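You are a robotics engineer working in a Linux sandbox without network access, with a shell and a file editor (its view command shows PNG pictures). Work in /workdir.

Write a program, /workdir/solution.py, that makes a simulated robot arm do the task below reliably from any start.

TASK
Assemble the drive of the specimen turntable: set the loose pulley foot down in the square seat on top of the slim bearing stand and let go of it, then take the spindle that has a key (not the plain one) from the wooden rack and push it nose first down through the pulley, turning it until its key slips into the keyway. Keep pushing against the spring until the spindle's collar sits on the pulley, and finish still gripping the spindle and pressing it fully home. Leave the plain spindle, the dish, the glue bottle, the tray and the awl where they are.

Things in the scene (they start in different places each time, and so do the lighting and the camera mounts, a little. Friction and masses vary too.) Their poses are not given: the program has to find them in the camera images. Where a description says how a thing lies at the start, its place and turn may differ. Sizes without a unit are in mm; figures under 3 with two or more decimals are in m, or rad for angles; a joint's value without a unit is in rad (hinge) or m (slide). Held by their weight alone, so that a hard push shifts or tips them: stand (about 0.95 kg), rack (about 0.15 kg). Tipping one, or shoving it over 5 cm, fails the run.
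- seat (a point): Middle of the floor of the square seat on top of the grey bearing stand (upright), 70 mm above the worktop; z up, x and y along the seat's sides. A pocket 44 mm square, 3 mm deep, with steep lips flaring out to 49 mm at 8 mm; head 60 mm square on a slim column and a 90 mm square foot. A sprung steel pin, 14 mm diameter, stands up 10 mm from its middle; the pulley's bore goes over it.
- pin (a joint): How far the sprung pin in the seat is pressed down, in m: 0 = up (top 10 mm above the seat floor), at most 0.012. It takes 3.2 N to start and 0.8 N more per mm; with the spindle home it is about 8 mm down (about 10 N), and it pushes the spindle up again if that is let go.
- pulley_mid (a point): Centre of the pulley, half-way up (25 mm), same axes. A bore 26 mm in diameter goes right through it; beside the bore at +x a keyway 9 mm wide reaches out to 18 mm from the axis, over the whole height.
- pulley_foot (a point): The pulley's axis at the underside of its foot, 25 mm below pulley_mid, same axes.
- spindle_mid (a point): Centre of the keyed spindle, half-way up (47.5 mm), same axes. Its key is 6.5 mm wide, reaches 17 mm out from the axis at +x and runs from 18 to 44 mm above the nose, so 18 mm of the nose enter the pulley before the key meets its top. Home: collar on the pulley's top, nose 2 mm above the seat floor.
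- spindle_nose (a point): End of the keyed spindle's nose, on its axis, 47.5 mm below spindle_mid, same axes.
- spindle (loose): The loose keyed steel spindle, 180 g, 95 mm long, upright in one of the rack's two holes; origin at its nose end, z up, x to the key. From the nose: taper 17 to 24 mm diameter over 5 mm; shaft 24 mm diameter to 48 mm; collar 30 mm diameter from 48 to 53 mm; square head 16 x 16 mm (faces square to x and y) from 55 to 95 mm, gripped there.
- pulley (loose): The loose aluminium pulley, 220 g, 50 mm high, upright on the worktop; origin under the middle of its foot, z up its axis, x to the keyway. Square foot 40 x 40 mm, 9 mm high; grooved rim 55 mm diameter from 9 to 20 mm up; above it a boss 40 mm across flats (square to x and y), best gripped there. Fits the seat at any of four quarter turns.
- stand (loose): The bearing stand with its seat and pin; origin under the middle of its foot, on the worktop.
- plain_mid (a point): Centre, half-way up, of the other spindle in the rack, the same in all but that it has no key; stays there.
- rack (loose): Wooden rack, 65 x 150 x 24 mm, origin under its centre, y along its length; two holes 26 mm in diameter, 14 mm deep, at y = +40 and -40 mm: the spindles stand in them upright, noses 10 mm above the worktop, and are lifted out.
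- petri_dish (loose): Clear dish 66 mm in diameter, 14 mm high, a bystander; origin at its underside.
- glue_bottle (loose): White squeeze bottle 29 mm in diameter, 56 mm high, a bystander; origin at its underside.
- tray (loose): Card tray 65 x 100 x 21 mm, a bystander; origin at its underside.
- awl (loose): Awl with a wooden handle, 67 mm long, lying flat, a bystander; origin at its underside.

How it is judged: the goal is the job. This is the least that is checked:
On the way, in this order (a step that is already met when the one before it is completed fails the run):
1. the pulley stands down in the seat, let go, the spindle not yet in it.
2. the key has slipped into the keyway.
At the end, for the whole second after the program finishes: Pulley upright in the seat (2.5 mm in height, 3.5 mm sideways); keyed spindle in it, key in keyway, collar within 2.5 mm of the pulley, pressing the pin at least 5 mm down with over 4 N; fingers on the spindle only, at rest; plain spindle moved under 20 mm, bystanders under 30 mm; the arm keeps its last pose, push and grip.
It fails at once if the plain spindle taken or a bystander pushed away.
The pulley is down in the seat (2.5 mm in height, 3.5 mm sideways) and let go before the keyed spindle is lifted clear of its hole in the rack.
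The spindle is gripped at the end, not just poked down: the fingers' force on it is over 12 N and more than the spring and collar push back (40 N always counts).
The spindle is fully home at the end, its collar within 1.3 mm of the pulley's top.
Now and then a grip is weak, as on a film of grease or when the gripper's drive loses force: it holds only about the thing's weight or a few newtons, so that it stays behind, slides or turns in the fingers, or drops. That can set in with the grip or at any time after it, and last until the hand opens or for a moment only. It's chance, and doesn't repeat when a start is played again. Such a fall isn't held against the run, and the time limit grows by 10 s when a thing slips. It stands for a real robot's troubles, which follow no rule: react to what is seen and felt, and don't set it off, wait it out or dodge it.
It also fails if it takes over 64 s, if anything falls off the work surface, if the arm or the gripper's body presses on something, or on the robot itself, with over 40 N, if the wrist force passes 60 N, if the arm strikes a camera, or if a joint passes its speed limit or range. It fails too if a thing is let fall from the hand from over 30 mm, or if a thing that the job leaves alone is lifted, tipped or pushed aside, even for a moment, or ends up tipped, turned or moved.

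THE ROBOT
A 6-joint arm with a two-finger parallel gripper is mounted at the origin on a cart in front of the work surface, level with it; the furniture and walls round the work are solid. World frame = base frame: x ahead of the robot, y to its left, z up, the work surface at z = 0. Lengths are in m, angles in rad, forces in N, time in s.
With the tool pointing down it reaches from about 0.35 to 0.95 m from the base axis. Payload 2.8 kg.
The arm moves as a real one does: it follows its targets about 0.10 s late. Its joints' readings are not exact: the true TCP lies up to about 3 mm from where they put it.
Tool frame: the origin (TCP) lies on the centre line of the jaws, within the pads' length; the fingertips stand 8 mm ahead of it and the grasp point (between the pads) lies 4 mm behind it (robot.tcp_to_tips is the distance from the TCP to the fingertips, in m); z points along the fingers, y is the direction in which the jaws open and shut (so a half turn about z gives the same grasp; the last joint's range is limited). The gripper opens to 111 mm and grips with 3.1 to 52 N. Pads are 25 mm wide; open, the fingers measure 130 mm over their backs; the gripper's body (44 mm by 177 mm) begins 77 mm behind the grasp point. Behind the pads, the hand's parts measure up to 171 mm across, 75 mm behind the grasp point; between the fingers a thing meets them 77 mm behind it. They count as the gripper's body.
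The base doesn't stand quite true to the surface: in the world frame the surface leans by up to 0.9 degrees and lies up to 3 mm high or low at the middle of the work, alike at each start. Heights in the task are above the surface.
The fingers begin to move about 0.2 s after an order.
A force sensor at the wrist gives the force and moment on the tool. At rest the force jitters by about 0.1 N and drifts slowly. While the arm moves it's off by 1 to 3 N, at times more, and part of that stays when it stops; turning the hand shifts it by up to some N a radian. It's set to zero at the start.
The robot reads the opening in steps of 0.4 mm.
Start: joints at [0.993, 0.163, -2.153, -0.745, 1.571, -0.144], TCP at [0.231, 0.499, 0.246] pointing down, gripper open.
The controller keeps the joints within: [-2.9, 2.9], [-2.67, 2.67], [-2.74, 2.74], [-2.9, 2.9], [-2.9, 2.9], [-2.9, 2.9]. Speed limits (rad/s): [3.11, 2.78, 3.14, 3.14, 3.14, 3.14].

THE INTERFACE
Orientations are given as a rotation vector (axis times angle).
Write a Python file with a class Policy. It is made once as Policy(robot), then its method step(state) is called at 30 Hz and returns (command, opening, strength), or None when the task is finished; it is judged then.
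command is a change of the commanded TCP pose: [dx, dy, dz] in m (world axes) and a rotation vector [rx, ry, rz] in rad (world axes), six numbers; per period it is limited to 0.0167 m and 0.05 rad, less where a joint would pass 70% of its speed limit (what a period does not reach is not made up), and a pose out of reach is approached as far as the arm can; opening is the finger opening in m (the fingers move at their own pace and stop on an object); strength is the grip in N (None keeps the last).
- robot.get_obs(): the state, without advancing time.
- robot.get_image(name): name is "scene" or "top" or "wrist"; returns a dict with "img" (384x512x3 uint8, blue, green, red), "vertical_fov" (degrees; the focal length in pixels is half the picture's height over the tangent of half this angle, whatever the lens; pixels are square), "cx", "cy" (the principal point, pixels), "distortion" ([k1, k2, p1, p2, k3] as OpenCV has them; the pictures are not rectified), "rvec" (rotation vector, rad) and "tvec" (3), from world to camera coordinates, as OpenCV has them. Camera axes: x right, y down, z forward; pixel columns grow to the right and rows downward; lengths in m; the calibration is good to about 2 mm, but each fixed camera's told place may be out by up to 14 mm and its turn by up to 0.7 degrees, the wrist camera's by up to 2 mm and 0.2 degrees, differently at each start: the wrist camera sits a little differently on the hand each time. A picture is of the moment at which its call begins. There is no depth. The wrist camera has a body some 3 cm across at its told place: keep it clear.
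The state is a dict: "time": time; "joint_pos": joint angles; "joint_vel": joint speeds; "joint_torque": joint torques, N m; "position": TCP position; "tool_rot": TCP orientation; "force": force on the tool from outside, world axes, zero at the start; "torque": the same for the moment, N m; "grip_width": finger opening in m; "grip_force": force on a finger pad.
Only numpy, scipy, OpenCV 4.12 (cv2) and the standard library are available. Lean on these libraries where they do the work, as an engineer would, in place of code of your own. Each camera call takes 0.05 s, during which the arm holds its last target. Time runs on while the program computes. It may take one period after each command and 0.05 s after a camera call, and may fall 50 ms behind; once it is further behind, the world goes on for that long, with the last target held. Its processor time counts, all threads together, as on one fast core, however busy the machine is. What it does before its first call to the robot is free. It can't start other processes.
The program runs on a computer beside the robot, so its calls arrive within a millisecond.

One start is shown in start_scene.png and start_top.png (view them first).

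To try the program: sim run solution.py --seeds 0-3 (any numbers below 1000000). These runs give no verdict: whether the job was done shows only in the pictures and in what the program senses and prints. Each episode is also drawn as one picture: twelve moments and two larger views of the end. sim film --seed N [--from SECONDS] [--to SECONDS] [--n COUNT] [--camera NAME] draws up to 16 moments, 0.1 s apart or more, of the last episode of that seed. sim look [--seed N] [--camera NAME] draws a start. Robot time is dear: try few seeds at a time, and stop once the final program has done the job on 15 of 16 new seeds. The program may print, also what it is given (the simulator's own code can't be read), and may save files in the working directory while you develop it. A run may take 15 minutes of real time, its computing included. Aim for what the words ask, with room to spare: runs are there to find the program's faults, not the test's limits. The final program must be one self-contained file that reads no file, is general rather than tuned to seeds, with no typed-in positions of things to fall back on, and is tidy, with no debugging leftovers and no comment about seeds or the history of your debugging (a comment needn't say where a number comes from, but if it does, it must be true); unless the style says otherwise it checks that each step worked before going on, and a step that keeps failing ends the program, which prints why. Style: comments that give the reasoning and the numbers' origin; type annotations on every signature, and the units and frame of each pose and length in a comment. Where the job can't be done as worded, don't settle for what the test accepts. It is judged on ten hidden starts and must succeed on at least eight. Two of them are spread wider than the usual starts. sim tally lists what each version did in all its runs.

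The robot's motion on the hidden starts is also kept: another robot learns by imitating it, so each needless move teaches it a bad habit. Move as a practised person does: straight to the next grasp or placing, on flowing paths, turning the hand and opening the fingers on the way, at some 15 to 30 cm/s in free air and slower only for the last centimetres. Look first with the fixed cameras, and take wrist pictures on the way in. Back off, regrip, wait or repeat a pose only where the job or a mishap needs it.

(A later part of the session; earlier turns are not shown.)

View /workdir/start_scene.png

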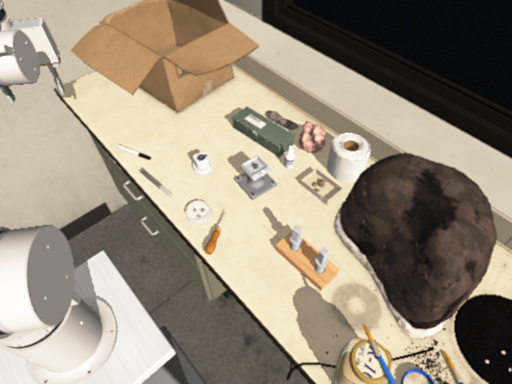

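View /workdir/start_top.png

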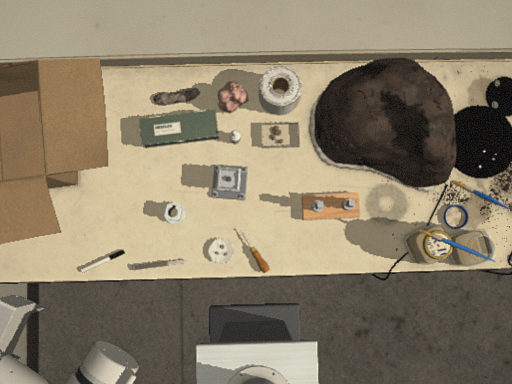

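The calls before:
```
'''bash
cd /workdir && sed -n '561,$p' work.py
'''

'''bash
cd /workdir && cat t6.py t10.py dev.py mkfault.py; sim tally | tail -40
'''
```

```text
    clear = ~hidden(points - 0.3 * rays, eye, SHAFT_HALO)  # the same ray, followed on past the sample
    return view.colours(spindle.apply(points))[seen], cover[seen], clear[seen]


def quantile(values: Array, weights: Array, share: float) -> float:
    """Weighted quantile."""
    return float(np.quantile(values, share, weights=weights, method="inverted_cdf"))


def key_evidence(view: View, spindle: Pose) -> Array:
    """For each quarter turn of a racked spindle (world pose): above 0 if a key shows there, below 0 if none.

    In wrist pictures the key measured about 0.4 to 0.8 times as bright as the shaft, the bare shaft
    and the wood behind it about 0.9 or more; and where the key stands clear of the shaft it shows
    steel's hue in place of wood's. Each of the two cues gives up to 1 when enough pixels carry it.
    """
    evidence = np.zeros(4)
    shaft, shaft_cover, _ = skin_colours(view, spindle, SHAFT_SKIN)
    wood = skin_colours(view, spindle, WOOD_SKIN)[0]
    if shaft_cover.sum() < 40 or len(wood) < 5:
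        return evidence
    shaft_brightness = quantile(shaft.mean(axis=1), shaft_cover, 0.6)
    steel_hue = quantile(redness(shaft), shaft_cover, 0.4)
    for i, pose in enumerate(spins(spindle, 4, 2 * np.pi)):
        key, cover, clear = skin_colours(view, pose, KEY_SKIN)
        if cover.sum() > 20:
            brightness = quantile(key.mean(axis=1), cover, 0.25) / shaft_brightness
            evidence[i] += np.clip((0.85 - brightness) / 0.1, -1, 1) * min((cover.sum() - 20) / 45, 1.0)
        if cover[clear].sum() > 30:
            hue = quantile(redness(key[clear]), cover[clear], 0.4)
            woodiness = (hue - steel_hue) / max(np.median(redness(wood)) - steel_hue, 0.2)
            evidence[i] += np.clip((0.7 - woodiness) / 0.4, -1, 1) * min((cover[clear].sum() - 30) / 35, 1.0)
    return evidence


# --------------------------------------------------------------------------------------- motion

PERIOD = 1 / 30                    # s
CRUISE = 0.19                      # m/s, mean over a stroke; its peak is 1.5 times that
TURN_RATE = 0.9                    # rad/s, likewise; the peak stays under the 1.5 rad/s allowed
DOWN = np.diag([1.0, -1.0, -1.0])  # tool axes in the world, pointing down at heading 0


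def hand_at(pos: Array, yaw: float) -> Pose:
    """World pose of the tool pointing down, TCP at pos (m, world), camera side towards yaw (rad)."""
    return Pose(turn(UP * yaw) @ DOWN, np.asarray(pos, float))


def bearing(pos: Array) -> float:
    """Direction (rad) from the robot's base to a world point (m)."""
    return float(np.arctan2(pos[1], pos[0]))


def wrist_joint(yaw: Array, pos: Array) -> Array:
    """Roughly the last joint's angle (rad) with the hand pointing down at yaw (rad) over pos (m, world).

    The wrist is set off sideways, so the first joint reads about 0.17 rad less than the bearing.
    """
    return bearing(pos) - 0.17 - yaw


@dataclass(frozen=True)
class Stroke:
    """One smooth change of the tool's pose."""
    shift: Array     # m, world
    spin: Array      # rad, rotation vector in the world
    start: float     # s on the path's clock
    duration: float  # s

    def progress(self, clock: float) -> float:
        """The share (0 to 1) done at a time (s) on the path's clock."""
        t = min(max((clock - self.start) / self.duration, 0.0), 1.0)
        return t * t * (3 - 2 * t)


class Path:
    """The commanded tool pose as a sum of overlapping strokes.

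    Overlapping rounds the corners, and lets a new picture correct a move without stopping it.
    """

    def __init__(self, pose: Pose) -> None:
        self.base = pose  # world, before the strokes
        self.now = pose   # world, as last commanded
        self.strokes: list[Stroke] = []
        self.clock = 0.0  # s; advanced by each command
        self.hurry = 0.0  # s more than a period that the next command is to cover

    def at(self, clock: float) -> Pose:
        """The commanded world pose at a time (s) on the path's clock."""
        rot, pos = self.base.rot, self.base.pos
        for stroke in self.strokes:
            share = stroke.progress(clock)
            rot, pos = turn(stroke.spin * share) @ rot, pos + stroke.shift * share
        return Pose(rot, pos)

    @property
    def goal(self) -> Pose:
        """The world pose at the end of all strokes."""
        return self.at(np.inf)

    def go(self, goal: Pose, least: float = 0.3, delay: float = 0.0) -> float:
        """Add a stroke to goal (world) after delay (s), lasting least (s) or more; returns its end time (s)."""
        last = self.goal
        shift, spin = goal.pos - last.pos, rotvec_of(goal.rot @ last.rot.T)
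        # The last joint cannot pass through half a turn, so the hand may have to go the long way round.
        swing = wrap(wrist_joint(last.yaw, last.pos)) - wrap(wrist_joint(goal.yaw, goal.pos))
        if abs(swing + bearing(goal.pos) - bearing(last.pos) - spin[2]) > np.pi:
            spin *= 1 - 2 * np.pi / np.linalg.norm(spin)
        duration = max(least, np.linalg.norm(shift) / CRUISE, np.linalg.norm(spin) / TURN_RATE)
        self.strokes.append(Stroke(shift, spin, self.clock + delay, duration))
        return self.clock + delay + duration

    def nudge(self, shift: Array, spin: float = 0.0) -> None:
        """Move by shift (m, world) and turn by spin (rad, about the vertical) in the next period."""
        self.base = Pose(turn(UP * spin) @ self.base.rot, self.base.pos + shift)

    def halt(self) -> None:
        """Give up all strokes and brake within 0.15 s."""
        ahead = self.at(self.clock + 0.05)
        brake = Stroke(ahead.pos - self.now.pos, rotvec_of(ahead.rot @ self.now.rot.T), self.clock, 0.15)
        self.base, self.strokes = self.now, [brake]

    def advance(self) -> Array:
        """The next command (m, rad; world); the clock slows if it would pass 0.0167 m or 0.05 rad."""
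        for step in (PERIOD + self.hurry) * np.array([1.0, 0.85, 0.7, 0.55, 0.4, 0.25]):
            pose = self.at(self.clock + step)
            shift, spin = pose.pos - self.now.pos, rotvec_of(pose.rot @ self.now.rot.T)
            if np.linalg.norm(shift) < 0.016 and np.linalg.norm(spin) < 0.048:
                break
        self.clock, self.now, self.hurry = self.clock + step, pose, 0.0
        if all(stroke.progress(self.clock) == 1 for stroke in self.strokes):
            self.base, self.strokes = pose, []
        return np.concatenate([shift, spin])


# -------------------------------------------------------------------------------------- the job

Routine = Generator[None, None, Any]  # yields once per control period


@dataclass(frozen=True)
class Grasp:
    """How a part is taken; lengths in m."""
    name: str
    model: Model
    width: float    # across the gripped flats
    opening: float  # on the way in
    height: float   # of the TCP above the part's origin when gripping
    hover: float    # the same at the end of the flight there, 40 mm above the part's top


# The fingertips, 8 mm below the TCP, stop 5 mm above the pulley's rim and 10 mm above the collar.
PULLEY_GRASP = Grasp("pulley", PULLEY, 0.040, 0.068, 0.033, 0.090)
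SPINDLE_GRASP = Grasp("spindle", SPINDLE, 0.016, 0.042, 0.071, 0.135)
GRIP = 48.0       # N; over the 40 N that always counts as gripped
FIRM = 42.0       # N; a sound grip reads within 1 N of what is ordered
HELD_HOME = 14.0  # N; more than the spring's 10 N at home, so the collar must be down
PRESS = 18.0      # N; kept up at the end
CREEP = 0.012     # m/s; from rest the joints stick, and a faster target would make the arm jump
TRIES = 4

HOLES = [upright((0, y, 0.010)) for y in (0.04, -0.04)]  # the spindles' poses (m) in the rack's frame
SEAT = 0.070           # m, seat floor above the stand's origin
PULLEY_CARRY = 0.026   # m, pulley's foot above the seat floor in flight; the pin is 10 mm high
# Heights (m) of the spindle's nose above the seated pulley's foot:
SPINDLE_CARRY = 0.070  # in flight
BORE_MOUTH = 0.050     # entering the bore
KEY_LANDS = 0.032      # key level with the pulley's top
PIN_TOP = 0.010        # on the pin, which its 1.8 N do not move
HOME = 0.002           # collar on the pulley


class Arm:
    """Moving, looking, feeling and holding; each routine runs over as many periods as it needs."""

    def __init__(self, robot: Any) -> None:
        self.robot = robot
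        self.state: dict[str, Any] = robot.get_obs()
        self.path = Path(self.tool)
        self.opening = float(self.state["grip_width"])  # m, as ordered
        self.held: Optional[Grasp] = None
        self.in_hand = upright((0, 0, 0))  # the held part's pose (m) in the tool frame
        self.hold_score = 0.0              # its agreement with the picture when last measured
        self.faltered = False              # the grip has been weak since that picture
        self.jaw_centre = 0.0              # m; tool y at which the camera sees a gripped part

    @property
    def tool(self) -> Pose:
        """The tool's measured world pose."""
        return Pose(turn(self.state["tool_rot"]), np.asarray(self.state["position"]))

    @property
    def carried(self) -> Pose:
        """The world pose of the held part, or of the last held one had it stayed in the hand."""
        return self.tool @ self.in_hand

    @property
    def firm(self) -> bool:
        """Whether the fingers press as hard as ordered."""
        return bool(self.state["grip_force"] > FIRM)

    def tool_for(self, part: Pose) -> Pose:
        """The tool's world pose that brings the held part to a world pose."""
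        return part @ self.in_hand.inv()

    def hand_over(self, part: Pose, height: float, yaw: float) -> Pose:
        """World pose of the tool at yaw (rad), height (m) above a part (world pose) and centred on it."""
        hand = hand_at(part.pos + UP * height, yaw)
        return hand.shifted(-hand.rot[:, 1] * self.jaw_centre)

    # Moving and looking. Times are in s on the path's clock.

    def until(self, clock: float) -> Routine:
        """Let the path run up to a time."""
        while self.path.clock < clock:
            yield

    def rise_to(self, height: float, least: float, delay: float = 0.0) -> float:
        """Add a vertical stroke to a TCP height (m, world), timed as in Path.go; returns its end time."""
        goal = self.path.goal
        return self.path.go(goal.shifted(UP * (height - goal.pos[2])), least, delay)

    def picture(self) -> Routine:
        """Take a wrist picture; returns its View, with the hand marked as standing in the way."""
        # The target is held for the 0.05 s this takes; running ahead before and after evens the pace.
        self.path.hurry = 0.025
        yield
        self.path.hurry = 0.025
        self.state = self.robot.get_obs()
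        return View(self.robot.get_image("wrist"), [(self.tool, hand_solids(self.state["grip_width"]))])

    def fly(self, aim: Callable[[], Pose], look: Callable[[], Routine], moments: Sequence[float],
            delay: float = 0.0) -> Routine:
        """Move to aim() (tool pose, world), looking at given shares of the way and correcting the aim.

        Starts after delay (s). Returns the time of arrival, which is still ahead.
        """
        start = self.path.clock + delay
        end = arrival = self.path.go(aim(), 0.9, delay)
        for moment in moments:
            yield from self.until(start + moment * (end - start))
            yield from look()
            arrival = self.path.go(aim(), max(0.3, arrival - self.path.clock))
        return arrival

    def carry(self, aim: Callable[[], Pose], target: Track, moments: Sequence[float], delay: float) -> Routine:
        """Fly the held part as in fly(), watching both it and its target; ends just short of arriving."""
        def look() -> Routine:
            target.update((yield from self.check_hold())[0])

        arrival = yield from self.fly(aim, look, moments, delay)
        yield from self.until(arrival - 0.15)
        if self.faltered:
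            yield from look()
            yield from self.until(self.path.go(aim()) - 0.15)

    def back_off(self, hover: Pose) -> Routine:
        """Lift the held part to hover (tool pose, world), then aside so that the camera sees past it."""
        yield from self.until(self.rise_to(hover.pos[2], 0.6) - 0.1)
        yield from self.until(self.path.go(hover.shifted(-0.06 * hover.rot[:, 0]), 0.6) - 0.1)

    # Feeling. "zero" is the force reading (N, world) without contact. The arm is stiff and trails
    # its target, so meeting a hard stop gave about 1 N for each mm/s.

    def glide_down(self, floor: float, speed: float) -> Routine:
        """Sink through free air to a TCP height floor (m, world), slowing to speed (m/s); returns zero.

        There is no stop, as the joints would stick and the tool swerve by up to 3 mm on restarting.
        """
        readings, rate = [self.state["force"]], 0.0
        while self.tool.pos[2] > floor or self.path.strokes:
            if (self.state["force"] - np.median(readings[-7:], axis=0))[2] > 6.0:
                break  # the part hangs lower than it did
            readings.append(self.state["force"])
            left = self.path.goal.pos[2] - floor
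            rate = min(rate + 0.012, speed + 5.0 * max(left, 0.0), speed if self.faltered else 0.07)
            if left > -0.004 or not self.path.strokes:
                self.path.nudge(-UP * rate * PERIOD)
            yield
        return np.median(readings[-7:], axis=0)

    def give_way(self, zero: Array, sink: float, spin: float = 0.0) -> None:
        """For one period sink (m/s) and spin (rad/s) while yielding to sideways force.

        Yielding lets lips and tapers guide the part without shoving the stand; the first 1.2 N are
        taken for the sensor's error.
        """
        side = (self.state["force"] - zero)[:2]
        side = side * max(0.0, 1 - 1.2 / (np.linalg.norm(side) + 1e-9))
        self.path.nudge(np.append(np.clip(0.003 * side, -0.015, 0.015), -sink) * PERIOD, spin * PERIOD)

    def feel_down(self, floor: float, force: float, speed: float, zero: Array) -> Routine:
        """Sink at speed (m/s) until pushed back by force (N; returns True) or the TCP is at floor (m, world)."""
        while self.tool.pos[2] > floor:
            push = (self.state["force"] - zero)[2]
            if push > force:
                return True
            self.give_way(zero, speed * np.clip(1 - push / force, 0.25, 1))
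            yield
        return False

    def lean(self, force: float, zero: Array, spin: float = 0.0) -> None:
        """For one period keep a downward push of force (N) to 1.4 times that, spinning at spin (rad/s).

        The band keeps the arm from hunting against its joints' friction.
        """
        push = (self.state["force"] - zero)[2]
        lack = np.clip(push, force, 1.4 * force) - push
        self.give_way(zero, np.clip(0.001 * lack, -0.008, 0.006), spin)

    def ease_off(self) -> None:
< truncated lines 313-492 >
...          return arm.hand_over(pulley.pose, height, heading)

        def look() -> Routine:
            view = yield from arm.picture()
            pulley.update(view)
            yield
            self.stand.update(view)

        arm.opening = grasp.opening
        arrival = yield from arm.fly(aim, look, (0.4, 0.6, 0.8))
        if not pulley.sightings:
            raise Mishap("the pulley is not where it was expected")
        yield from arm.descend_on(pulley, grasp, aim, arrival)
        # The worktop is much the same height at the stand, and the top camera's error much the same.
        stand = self.stand.pose.shifted((pulley.pose.pos - guess) * (not self.stand.sightings))
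        if np.linalg.norm((stand.pos - guess)[:2]) > 0.05:  # unless the pulley was dropped on the stand
            self.stand.expect(upright([*stand.pos[:2], pulley.pose.pos[2]], stand.yaw), 0.0015)
        trace('keyway', pulley.evidence(keyway_evidence))
        keyway = QUARTER * pulley.evidence(keyway_evidence).argmax()
        yield from arm.pick_up(grasp, pulley.pose.spun(keyway),
                               self.stand.pose.pos[2] + SEAT + PULLEY_CARRY + grasp.height)

    def seat_pulley(self) -> Routine:
        """Carry the pulley to the stand, set it down in the seat, let go and see that it sits there."""
        arm, stand = self.arm, self.stand
        # The quarter turn that leaves the camera facing away from the robot, with the rack in view.
        yaw = bearing(stand.pose.pos) + arm.carried.yaw - arm.tool.yaw

        def aim(height: float = PULLEY_CARRY) -> Pose:
            nonlocal yaw
            yaw += wrap(stand.pose.yaw - yaw, QUARTER)
            return arm.tool_for(upright(stand.pose.pos + UP * (SEAT + height), yaw))

        yield from arm.carry(aim, stand, (0.25, 0.5, 0.75), 0.05)
        if not stand.sightings:
            yield from arm.back_off(aim())
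            raise Mishap("the stand is not where the fixed cameras saw it")
        zero = yield from arm.glide_down(aim(0.010).pos[2], 0.02)
        yield from arm.feel_down(aim(-0.006).pos[2], 4.0, 0.02, zero)
        trace('seat', arm.tool.pos - aim(0).pos, arm.state["force"] - zero)
        arm.ease_off()
        # Stopping over 4 mm high means that it has slid down in the fingers, or stands on a lip.
        if arm.tool.pos[2] > aim(0.004).pos[2]:
            yield from arm.check_hold()
            if arm.tool.pos[2] > aim(0.004).pos[2]:
                yield from arm.back_off(aim())
                raise Mishap("the pulley caught on the seat's lips")
        placed = arm.carried
        yield from arm.release(PULLEY_GRASP)
        # Touch refines the seat's height, but only by 2 mm: beyond that the pulley has slid in the fingers.
        height = np.clip(placed.pos[2], *(stand.pose.pos[2] + SEAT + np.array([-0.002, 0.002])))
        self.pulley = Track(PULLEY, upright([*placed.pos[:2], height], placed.yaw), 0.006, 0.0002)
        yield from arm.until(arm.rise_to(height + 0.08, 0.5) - 0.25)
        if not (self.pulley.update((yield from arm.picture())) and self.pulley_is_seated()):
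            raise Mishap("the pulley is not in the seat")

    def pulley_is_seated(self) -> bool:
        """Whether the pulley, as last seen, is in the seat: 2 mm or 0.1 rad of play, and the camera's error."""
        offset = self.stand.pose.inv() @ self.pulley.pose
        trace('seated', offset)
        return bool(np.abs(offset.pos - UP * SEAT).max() < 0.004 and abs(wrap(offset.yaw, QUARTER)) < 0.15)

    # The spindle.

    def spindle_grasp(self, spindle: Pose, height: float, face_key: bool = False) -> Pose:
        """World pose of the tool height (m) above the nose of a spindle (world pose, x to its key).

        Of the four grasps it is the one that needs the least turning, there and on to the keyway, keeps
        the last joint 0.3 rad inside its range and, if face_key, lets the camera see the key.
        """
        heading, pulley = self.arm.path.goal.yaw, self.pulley.pose
        options = heading + wrap(spindle.yaw - heading, QUARTER) + QUARTER * np.arange(-2, 3)
        at_rack = wrist_joint(options, spindle.pos)
        at_pulley = wrap(wrist_joint(options + pulley.yaw - spindle.yaw, pulley.pos))
        swing = at_rack - at_pulley + bearing(pulley.pos) - bearing(spindle.pos)
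        cost = np.abs(options - heading) + np.abs(swing) + 20 * (np.abs([at_rack, at_pulley]).max(axis=0) > 2.6)
        if face_key:
            cost += 2 * (1 - np.cos(options - spindle.yaw))
        return self.arm.hand_over(spindle, height, options[cost.argmin()])

    def choose_spindle(self) -> Routine:
        """Fly to the rack and tell which spindle has the key, and where; returns the time of arrival (s)."""
        arm, rack, hover = self.arm, self.rack, SPINDLE_GRASP.hover
        spindles = [Track(SPINDLE, rack.pose @ hole, 0.004, 0.001, headings=8, landmark=0.095) for hole in HOLES]
        evidence = np.zeros((2, 4))  # for a key on each spindle at each quarter turn
        counted = [0, 0]             # sightings of each that have gone into it

        def likeliest() -> tuple[int, Pose]:
            which, quarter = divmod(int(evidence.argmax()), 4)
            return which, spindles[which].pose.spun(quarter * QUARTER)

        def sure() -> bool:
            second, first = np.sort(evidence.ravel())[-2:]
            return bool(first > 0.7 and first > 3 * second)

        def aim() -> Pose:
            which, pose = likeliest()
            if spindles[which].headings > 1:
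                return arm.hand_over(pose, hover, arm.path.goal.yaw)
            return self.spindle_grasp(pose, hover, face_key=not sure())

        def first_aim() -> Pose:
            if sure():
                return aim()
            # Facing along the arm and 15 mm short, the camera sees both heads past the fingers.
            over = hand_at(rack.pose.pos + UP * (hover + 0.01), bearing(rack.pose.pos))
            return over.shifted(-0.015 * over.rot[:, 0])

        def look() -> Routine:
            view = yield from arm.picture()
            if sure():
                spindles[likeliest()[0]].update(view)
                return
            rack.update(view)
            for i, spindle in enumerate(spindles if rack.sightings else ()):
                yield
                spindle.expect(Pose(spindle.pose.rot, (rack.pose @ HOLES[i]).pos), 0.0003)
                if spindle.update(view) and spindle.headings == 1:
                    yield
                    evidence[i] += spindle.evidence(key_evidence, counted[i])
                    counted[i] = len(spindle.sightings)
            trace('key', evidence)

        arrival = yield from arm.fly(first_aim, look, (0.3, 0.55, 0.8))
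        # A key on the far side stays hidden: go on to the likeliest spindle, turning the camera to it.
        for _ in range(TRIES + 2):
            if not sure():
                arrival = yield from arm.fly(aim, look, (0.85,))
        if not sure():
            raise Failure("no key can be seen on either spindle")
        which, pose = likeliest()
        self.spindle = spindles[which]
        self.spindle.pose = self.spindle_hole = pose
        return arrival

    def take_spindle(self) -> Routine:
        """Fly to the keyed spindle, grip it by its head and, unless it is in the pulley, start it upwards."""
        arm, grasp = self.arm, SPINDLE_GRASP

        def aim(height: float = grasp.hover) -> Pose:
            return self.spindle_grasp(self.spindle.pose, height)

        def look() -> Routine:
            self.spindle.update((yield from arm.picture()))

        arm.opening = grasp.opening
        arrival = yield from (arm.fly(aim, look, (0.7,)) if self.spindle else self.choose_spindle())
        yield from arm.descend_on(self.spindle, grasp, aim, arrival)
        if self.in_bore(self.spindle.pose):
            yield from arm.grip(grasp, self.spindle.pose)
        else:
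            yield from arm.pick_up(grasp, self.spindle.pose, self.pulley.pose.pos[2] + SPINDLE_CARRY + grasp.height)

    def in_bore(self, spindle: Pose) -> bool:
        """Whether the nose of a spindle (world pose) is in the pulley, past its 5 mm taper."""
        nose = self.pulley.pose.inv().apply(spindle.pos)
        return bool(np.hypot(nose[0], nose[1]) < 0.008 and -0.01 < nose[2] < BORE_MOUTH - 0.007)

    def insert_spindle(self) -> Routine:
        """Carry the spindle to the pulley, turning its key over the keyway, and push it through."""
        arm, pulley = self.arm, self.pulley

        def aim(height: float = SPINDLE_CARRY) -> Pose:
            return arm.tool_for(pulley.pose.shifted(UP * height))

        if self.in_bore(arm.carried):
            zero, speed = arm.state["force"], CREEP
        else:
            # The delay lets the nose rise over the plain spindle first.
            yield from arm.carry(aim, pulley, (0.2, 0.55, 0.8), 0.25)
            speed = 0.03
            zero = yield from arm.glide_down(aim(BORE_MOUTH + 0.003).pos[2], speed)
        if (yield from arm.feel_down(aim(KEY_LANDS - 0.007).pos[2], 5.0, speed, zero)):
            trace('bore', arm.tool.pos - aim(0).pos, arm.state["force"] - zero)
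            arm.ease_off()
            yield from arm.check_hold()
            if not (self.in_bore(arm.carried) and (yield from self.find_keyway(zero))):
                yield from arm.back_off(aim())
                raise Mishap("the spindle caught on the pulley's top")
        yield from self.press_home(zero, speed)

    def find_keyway(self, zero: Array) -> Routine:
        """With the key resting on the pulley, turn to and fro until it slips in (returns True)."""
        arm = self.arm
        caught, angle = arm.tool.pos[2], 0.0  # m, world; rad
        # The pulley may turn with the key by 0.1 rad in its seat, so the sweeps go well past that.
        for limit in (0.2, -0.2, 0.45, -0.45):
            while (limit - angle) * limit > 0:
                resting = (arm.state["force"] - zero)[2] > 2.5
                spin = 0.3 * np.sign(limit) * resting  # rad/s; none while it sinks freely
                angle += spin * PERIOD
                arm.lean(6.0, zero, spin)
                yield
                if arm.tool.pos[2] < caught - 0.004:
                    return True
        return False

    def press_home(self, zero: Array, speed: float) -> Routine:
        """Push the spindle at speed (m/s) against the spring until the collar stops it, and keep pressing.

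        A grip that is weak, or lets the spindle slide, is renewed while the spindle stands on the pin.
        """
        arm, grasp, pulley = self.arm, SPINDLE_GRASP, self.pulley.pose
        for _ in range(TRIES):
            home = arm.tool_for(pulley.shifted(UP * HOME)).pos[2]  # m, world; good to about 3 mm
            yield from arm.feel_down(home + PIN_TOP, HELD_HOME, speed, zero)
            # Only sliding gets the hand 7 mm further; at 10 mm the fingertips would poke the collar.
            if arm.firm and (yield from arm.feel_down(home - 0.007, HELD_HOME, speed, zero)):
                if (yield from self.settle(zero, home)):
                    return
            print("Gripping again: the spindle is not home in a firm grip")
            arm.ease_off()
            yield from arm.release(grasp)
            yield from arm.until(arm.path.go(arm.hand_over(pulley, PIN_TOP + grasp.height, arm.tool.yaw), 0.4))
            score, spindle = locate((yield from arm.picture()), SPINDLE, [pulley.shifted(UP * PIN_TOP)], 0.004)
            trace('onpin', score, spindle)
            if score < SEEN:
                raise Mishap("the spindle does not stand on the pin")
            yield from arm.grip(grasp, spindle)
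            zero, speed = arm.state["force"], CREEP
        raise Failure("the spindle cannot be pressed home")

    def settle(self, zero: Array, home: float) -> Routine:
        """Lean on the spindle; True once it has rested 0.25 s, pressed and gripped, at TCP height home (m, world)."""
        arm = self.arm
        heights, pushes = [], []
        while len(heights) < 45 and arm.firm and arm.tool.pos[2] > home - 0.007:
            heights.append(arm.tool.pos[2])
            pushes.append((arm.state["force"] - zero)[2])
            if (len(heights) >= 8 and np.ptp(heights[-8:]) < 0.0002 and np.ptp(pushes[-8:]) < 2.5
                    and pushes[-1] > PRESS - 1):
                trace('home', (heights[-1] - home) * 1000, pushes[-1], len(heights))
                return heights[-1] < home + 0.0035
            arm.lean(PRESS, zero)
            yield
        return False

    # Finding a part that was lost.

    def stand_clear(self, height: float) -> Routine:
        """Open the fingers, then rise to a TCP height (m, world) to look from."""
        arm = self.arm
        arm.opening = PULLEY_GRASP.opening
        yield from arm.until(arm.rise_to(max(arm.path.goal.pos[2], height), 0.6, 0.3))

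    def find_pulley(self) -> Routine:
        """Look for the pulley standing on the worktop or on the stand; True if it is in the seat."""
        arm, stand = self.arm, self.stand.pose
        yield from self.stand_clear(0.16)
        lookout = arm.path.goal
        for dx, dy in ((0, 0), (0, 0.1), (-0.07, 0), (0, -0.1)):  # m, world
            if dx or dy:
                yield from arm.until(arm.path.go(lookout.shifted(np.array([dx, dy, 0])), 0.5))
            view = yield from arm.picture()
            below = upright([*arm.tool.pos[:2], stand.pos[2]])
            hits = [locate(view, PULLEY, spins(below, 8), 0.1),
                    locate(view, PULLEY, spins(stand.shifted(UP * SEAT), 8), 0.015)]
            trace('find', *[x for hit in hits for x in hit + (bore_darkness(view, hit[1]),)])
            # Upside down or on its side it shares some edges with the model, so the bar is higher here.
            pose = best_of(hit for hit in hits if hit[0] > 0.55 and bore_darkness(view, hit[1]) > 0.15)
            if pose:
                self.pulley = Track(PULLEY, pose.spun(QUARTER * keyway_evidence(view, pose).argmax()), 0.008, 0.001)
                return self.pulley_is_seated()
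        raise Failure("the pulley is lost or has fallen over")

    def find_spindle(self) -> Routine:
        """Look for the keyed spindle where it stands up by itself: in its hole, or in the pulley on the pin."""
        arm = self.arm
        at_rack = np.linalg.norm((arm.tool.pos - self.spindle_hole.pos)[:2]) < 0.08
        place = self.spindle_hole if at_rack else self.pulley.pose.shifted(UP * PIN_TOP)
        yield from self.stand_clear(place.pos[2] + SPINDLE_GRASP.hover + 0.02)
        score, pose = locate((yield from arm.picture()), SPINDLE, spins(place, 8), 0.005)
        trace('find', score, pose)
        if score < 0.5:
            raise Failure("the spindle is lost or has fallen over")
        # Dropping back into a hole hardly turns it.
        self.spindle = Track(SPINDLE, pose.squared_to(place.yaw), 0.006, 0.0003, landmark=0.095)
        return False
```

```text
from work import *;import work as W,pickle,glob,time
W.trace=lambda *a:print(a[1].round(2),end=' ')
for f in sorted(glob.glob('data/start*')+glob.glob('data/run*')):
    L=pickle.load(open(f,'rb'));t=time.process_time()
    top,sc=(L['top'],L['scene']) if 'top' in L else (L['pics'][0][2],L['pics'][1][2])
    r=survey(View(top),View(sc));print(f,[p.pos[:2].round(2).tolist() for p in r],round(time.process_time()-t,2))
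from work import *;import work as W,pickle;from dbg import *
W.trace=lambda *a:print(a[1].round(2),end=' ');out=[]
for s,d in pickle.load(open('data/looks.pkl','rb')).items():
    top=View(d['top']);print(s,end=' ')
    try: r=survey(top,View(d['scene']))
    except Failure as e: print(e);continue
    c=Clutter(top);print([p.pos[:2].round(2).tolist() for p in r],[round(agreements(top,m,[p])[0],2) for m,p in zip((STAND,RACK),r[1:])],[int(c.room(r[0].pos,a)*1e3) for a in np.radians([-40,0,40,90])])
    x=d['top']['img'].copy();x[c.distance==0,0]=255
    for m,p in zip((PULLEY,STAND,RACK),r):
        for q in top.project(p.apply(top.edges(m,p)[0])).round().astype(int)[::2]: x[q[1],q[0]]=(0,0,255)
    out.append(txt(x[100:290,70:430].copy(),str(s)))
grid(out,5,'a.png')
import sys,pickle,time,zlib,numpy as np
sys.path.insert(0,'/workdir')
import work as W
class Rb:
    def __init__(s,r,log): s.r=r;s.log=log;s.tcp_to_tips=r.tcp_to_tips
    def get_obs(s): s.last=s.r.get_obs();return s.last
    def get_image(s,n):
        im=s.r.get_image(n);s.log['pics'].append((n,s.last,im));return im
def fmt(x):
    if isinstance(x,W.Pose): return f'{(x.pos*1e3).round(1)} r{np.degrees(W.rotvec_of(x.rot)).round(1)}'
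    if isinstance(x,np.ndarray): return str(x.round(4 if np.abs(x).max()<.05 else 2)).replace('\n','')
    return f'{x:.2f}' if isinstance(x,float) else str(x)
NAMES={id(getattr(W,n)):n for n in('PULLEY','STAND','RACK','SPINDLE')}
class Policy:
    def __init__(s,r):
        s.log=dict(pics=[],steps=[],fits=[],txt=[]);W.trace=s.trace;s.p=W.Policy(Rb(r,s.log))
    def trace(s,tag,*a):
        if tag in('track','grip','hold'):
            n=NAMES[id(a[0].model)];s.log['fits'].append((tag,n,len(s.log['pics'])-1,a[2].rot,a[2].pos,a[4]));a=(n,len(s.log['pics'])-1)+a[2:]
        s.log['txt'].append(f"{s.p.arm.state['time']:.2f} {tag} "+' '.join(map(fmt,a)))
    def step(s,st):
        t=time.process_time()
        try: out=s.p.step(st)
        except Exception:
            import traceback;print(traceback.format_exc());out=None
        if out is not None: out=s.fault(st,out)
        s.log['steps'].append((st,s.p.arm.path.now.pos,s.p.arm.path.now.yaw,s.p.arm.opening,time.process_time()-t))
        if out is None:
            k='%08x'%zlib.crc32(s.log['pics'][0][2]['tvec'].tobytes());print('log',k[:4]);print('\n'.join(s.log['txt']))
            pickle.dump(s.log,open(f'/workdir/data/run_{k[:4]}.pkl','wb'))
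        return out
    def fault(s,st,out): return out
import sys
s=open('dev.py').read().replace("    def fault(s,st,out): return out\n","")
s=s.replace("        try: out=s.p.step(st)","        st=s.fake(st)\n        try: out=s.p.step(st)")
s+='''    PLAN=%s
    done=None;open=False;weak=False;blip=0;lost=False
    def fake(s,st):
        if s.open and s.p.arm.held and st['grip_width']>s.p.arm.held.width+.002: st=dict(st,grip_width=0.0)
        elif s.open and s.p.arm.held: st=dict(st,grip_force=48.)
        return st
    def fault(s,st,out):
        p=s.p;a=p.arm;cmd,op,F=out;s.done=s.done or set()
        def once(k,c):
            if k in s.PLAN and k not in s.done and c: s.done.add(k);s.trace('FAULT',k);return True
        if a.held:
            n=a.held.name;c=a.carried.pos;d=np.linalg.norm((c-p.stand.pose.pos)[:2])
            if n=='pulley':
                if once('dropP',c[2]>.02): s.open=True
                if once('dropPmid',c[2]>.085 and d<.15): s.open=True
                if once('dropPseat',c[2]<.083 and d<.004): s.open=True
                if once('offP',c[2]<.095 and d<.01): a.path.go(a.path.goal.shifted(np.array([0,.0075,0])),.2)
                if once('blipP',c[2]>.06): s.blip=1
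            else:
                if once('dropS',True): s.open=True
                if once('dropSbore',c[2]<.118 and d<.004): s.open=True
                if once('weakS',c[2]>.1): s.weak=True
                if once('weakS0',True): s.weak=True
                if once('yawS',c[2]<.135 and d<.01): a.path.go(a.path.goal.spun(.25),.3)
                if once('offS',c[2]<.135 and d<.01): a.path.go(a.path.goal.shifted(np.array([0,.008,0])),.2)
                if once('blipS',c[2]>.09): s.blip=1
        if op>0: s.open=s.weak=False
        if s.blip: s.blip=(s.blip+1)%%3;return cmd,a.held.width+.0008,F
        return cmd,(.07 if s.open else op),(3.1 if s.weak else F)
''' % sys.argv[2].split(',')
open(sys.argv[1],'w').write(s)
version 1, grab.py: 8 runs, on seeds 0-7; peak wrist force 0 N, highest fall 0 mm, largest shift of a thing to be left alone 0 mm
version 2, fly.py: 3 runs, on seeds 0,4,7; peak wrist force 1 N, highest fall 0 mm, largest shift of a thing to be left alone 0 mm
version 3, dev.py: 14 runs, on seeds 0-11; peak wrist force 25 N, highest fall 0 mm, largest shift of a thing to be left alone 2 mm
version 4, dev.py: 4 runs, on seeds 12-15; peak wrist force 27 N, highest fall 1 mm, largest shift of a thing to be left alone 0 mm
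version 5, f1.py: 2 runs, on seeds 14; peak wrist force 3 N, highest fall 36 mm, largest shift of a thing to be left alone 0 mm
version 6, f2.py: 1 runs, on seeds 15; peak wrist force 18 N, highest fall 0 mm, largest shift of a thing to be left alone 1 mm
version 7, f3.py: 1 runs, on seeds 9; peak wrist force 37 N, highest fall 21 mm, largest shift of a thing to be left alone 1 mm
version 8, f4.py: 2 runs, on seeds 4,6; peak wrist force 24 N, highest fall 0 mm, largest shift of a thing to be left alone 0 mm
version 9, f1.py: 1 runs, on seeds 2; peak wrist force 3 N, highest fall 39 mm, largest shift of a thing to be left alone 0 mm
version 10, f1.py: 1 runs, on seeds 2; peak wrist force 17 N, highest fall 0 mm, largest shift of a thing to be left alone 0 mm
The program as it stands hasn't run.
```

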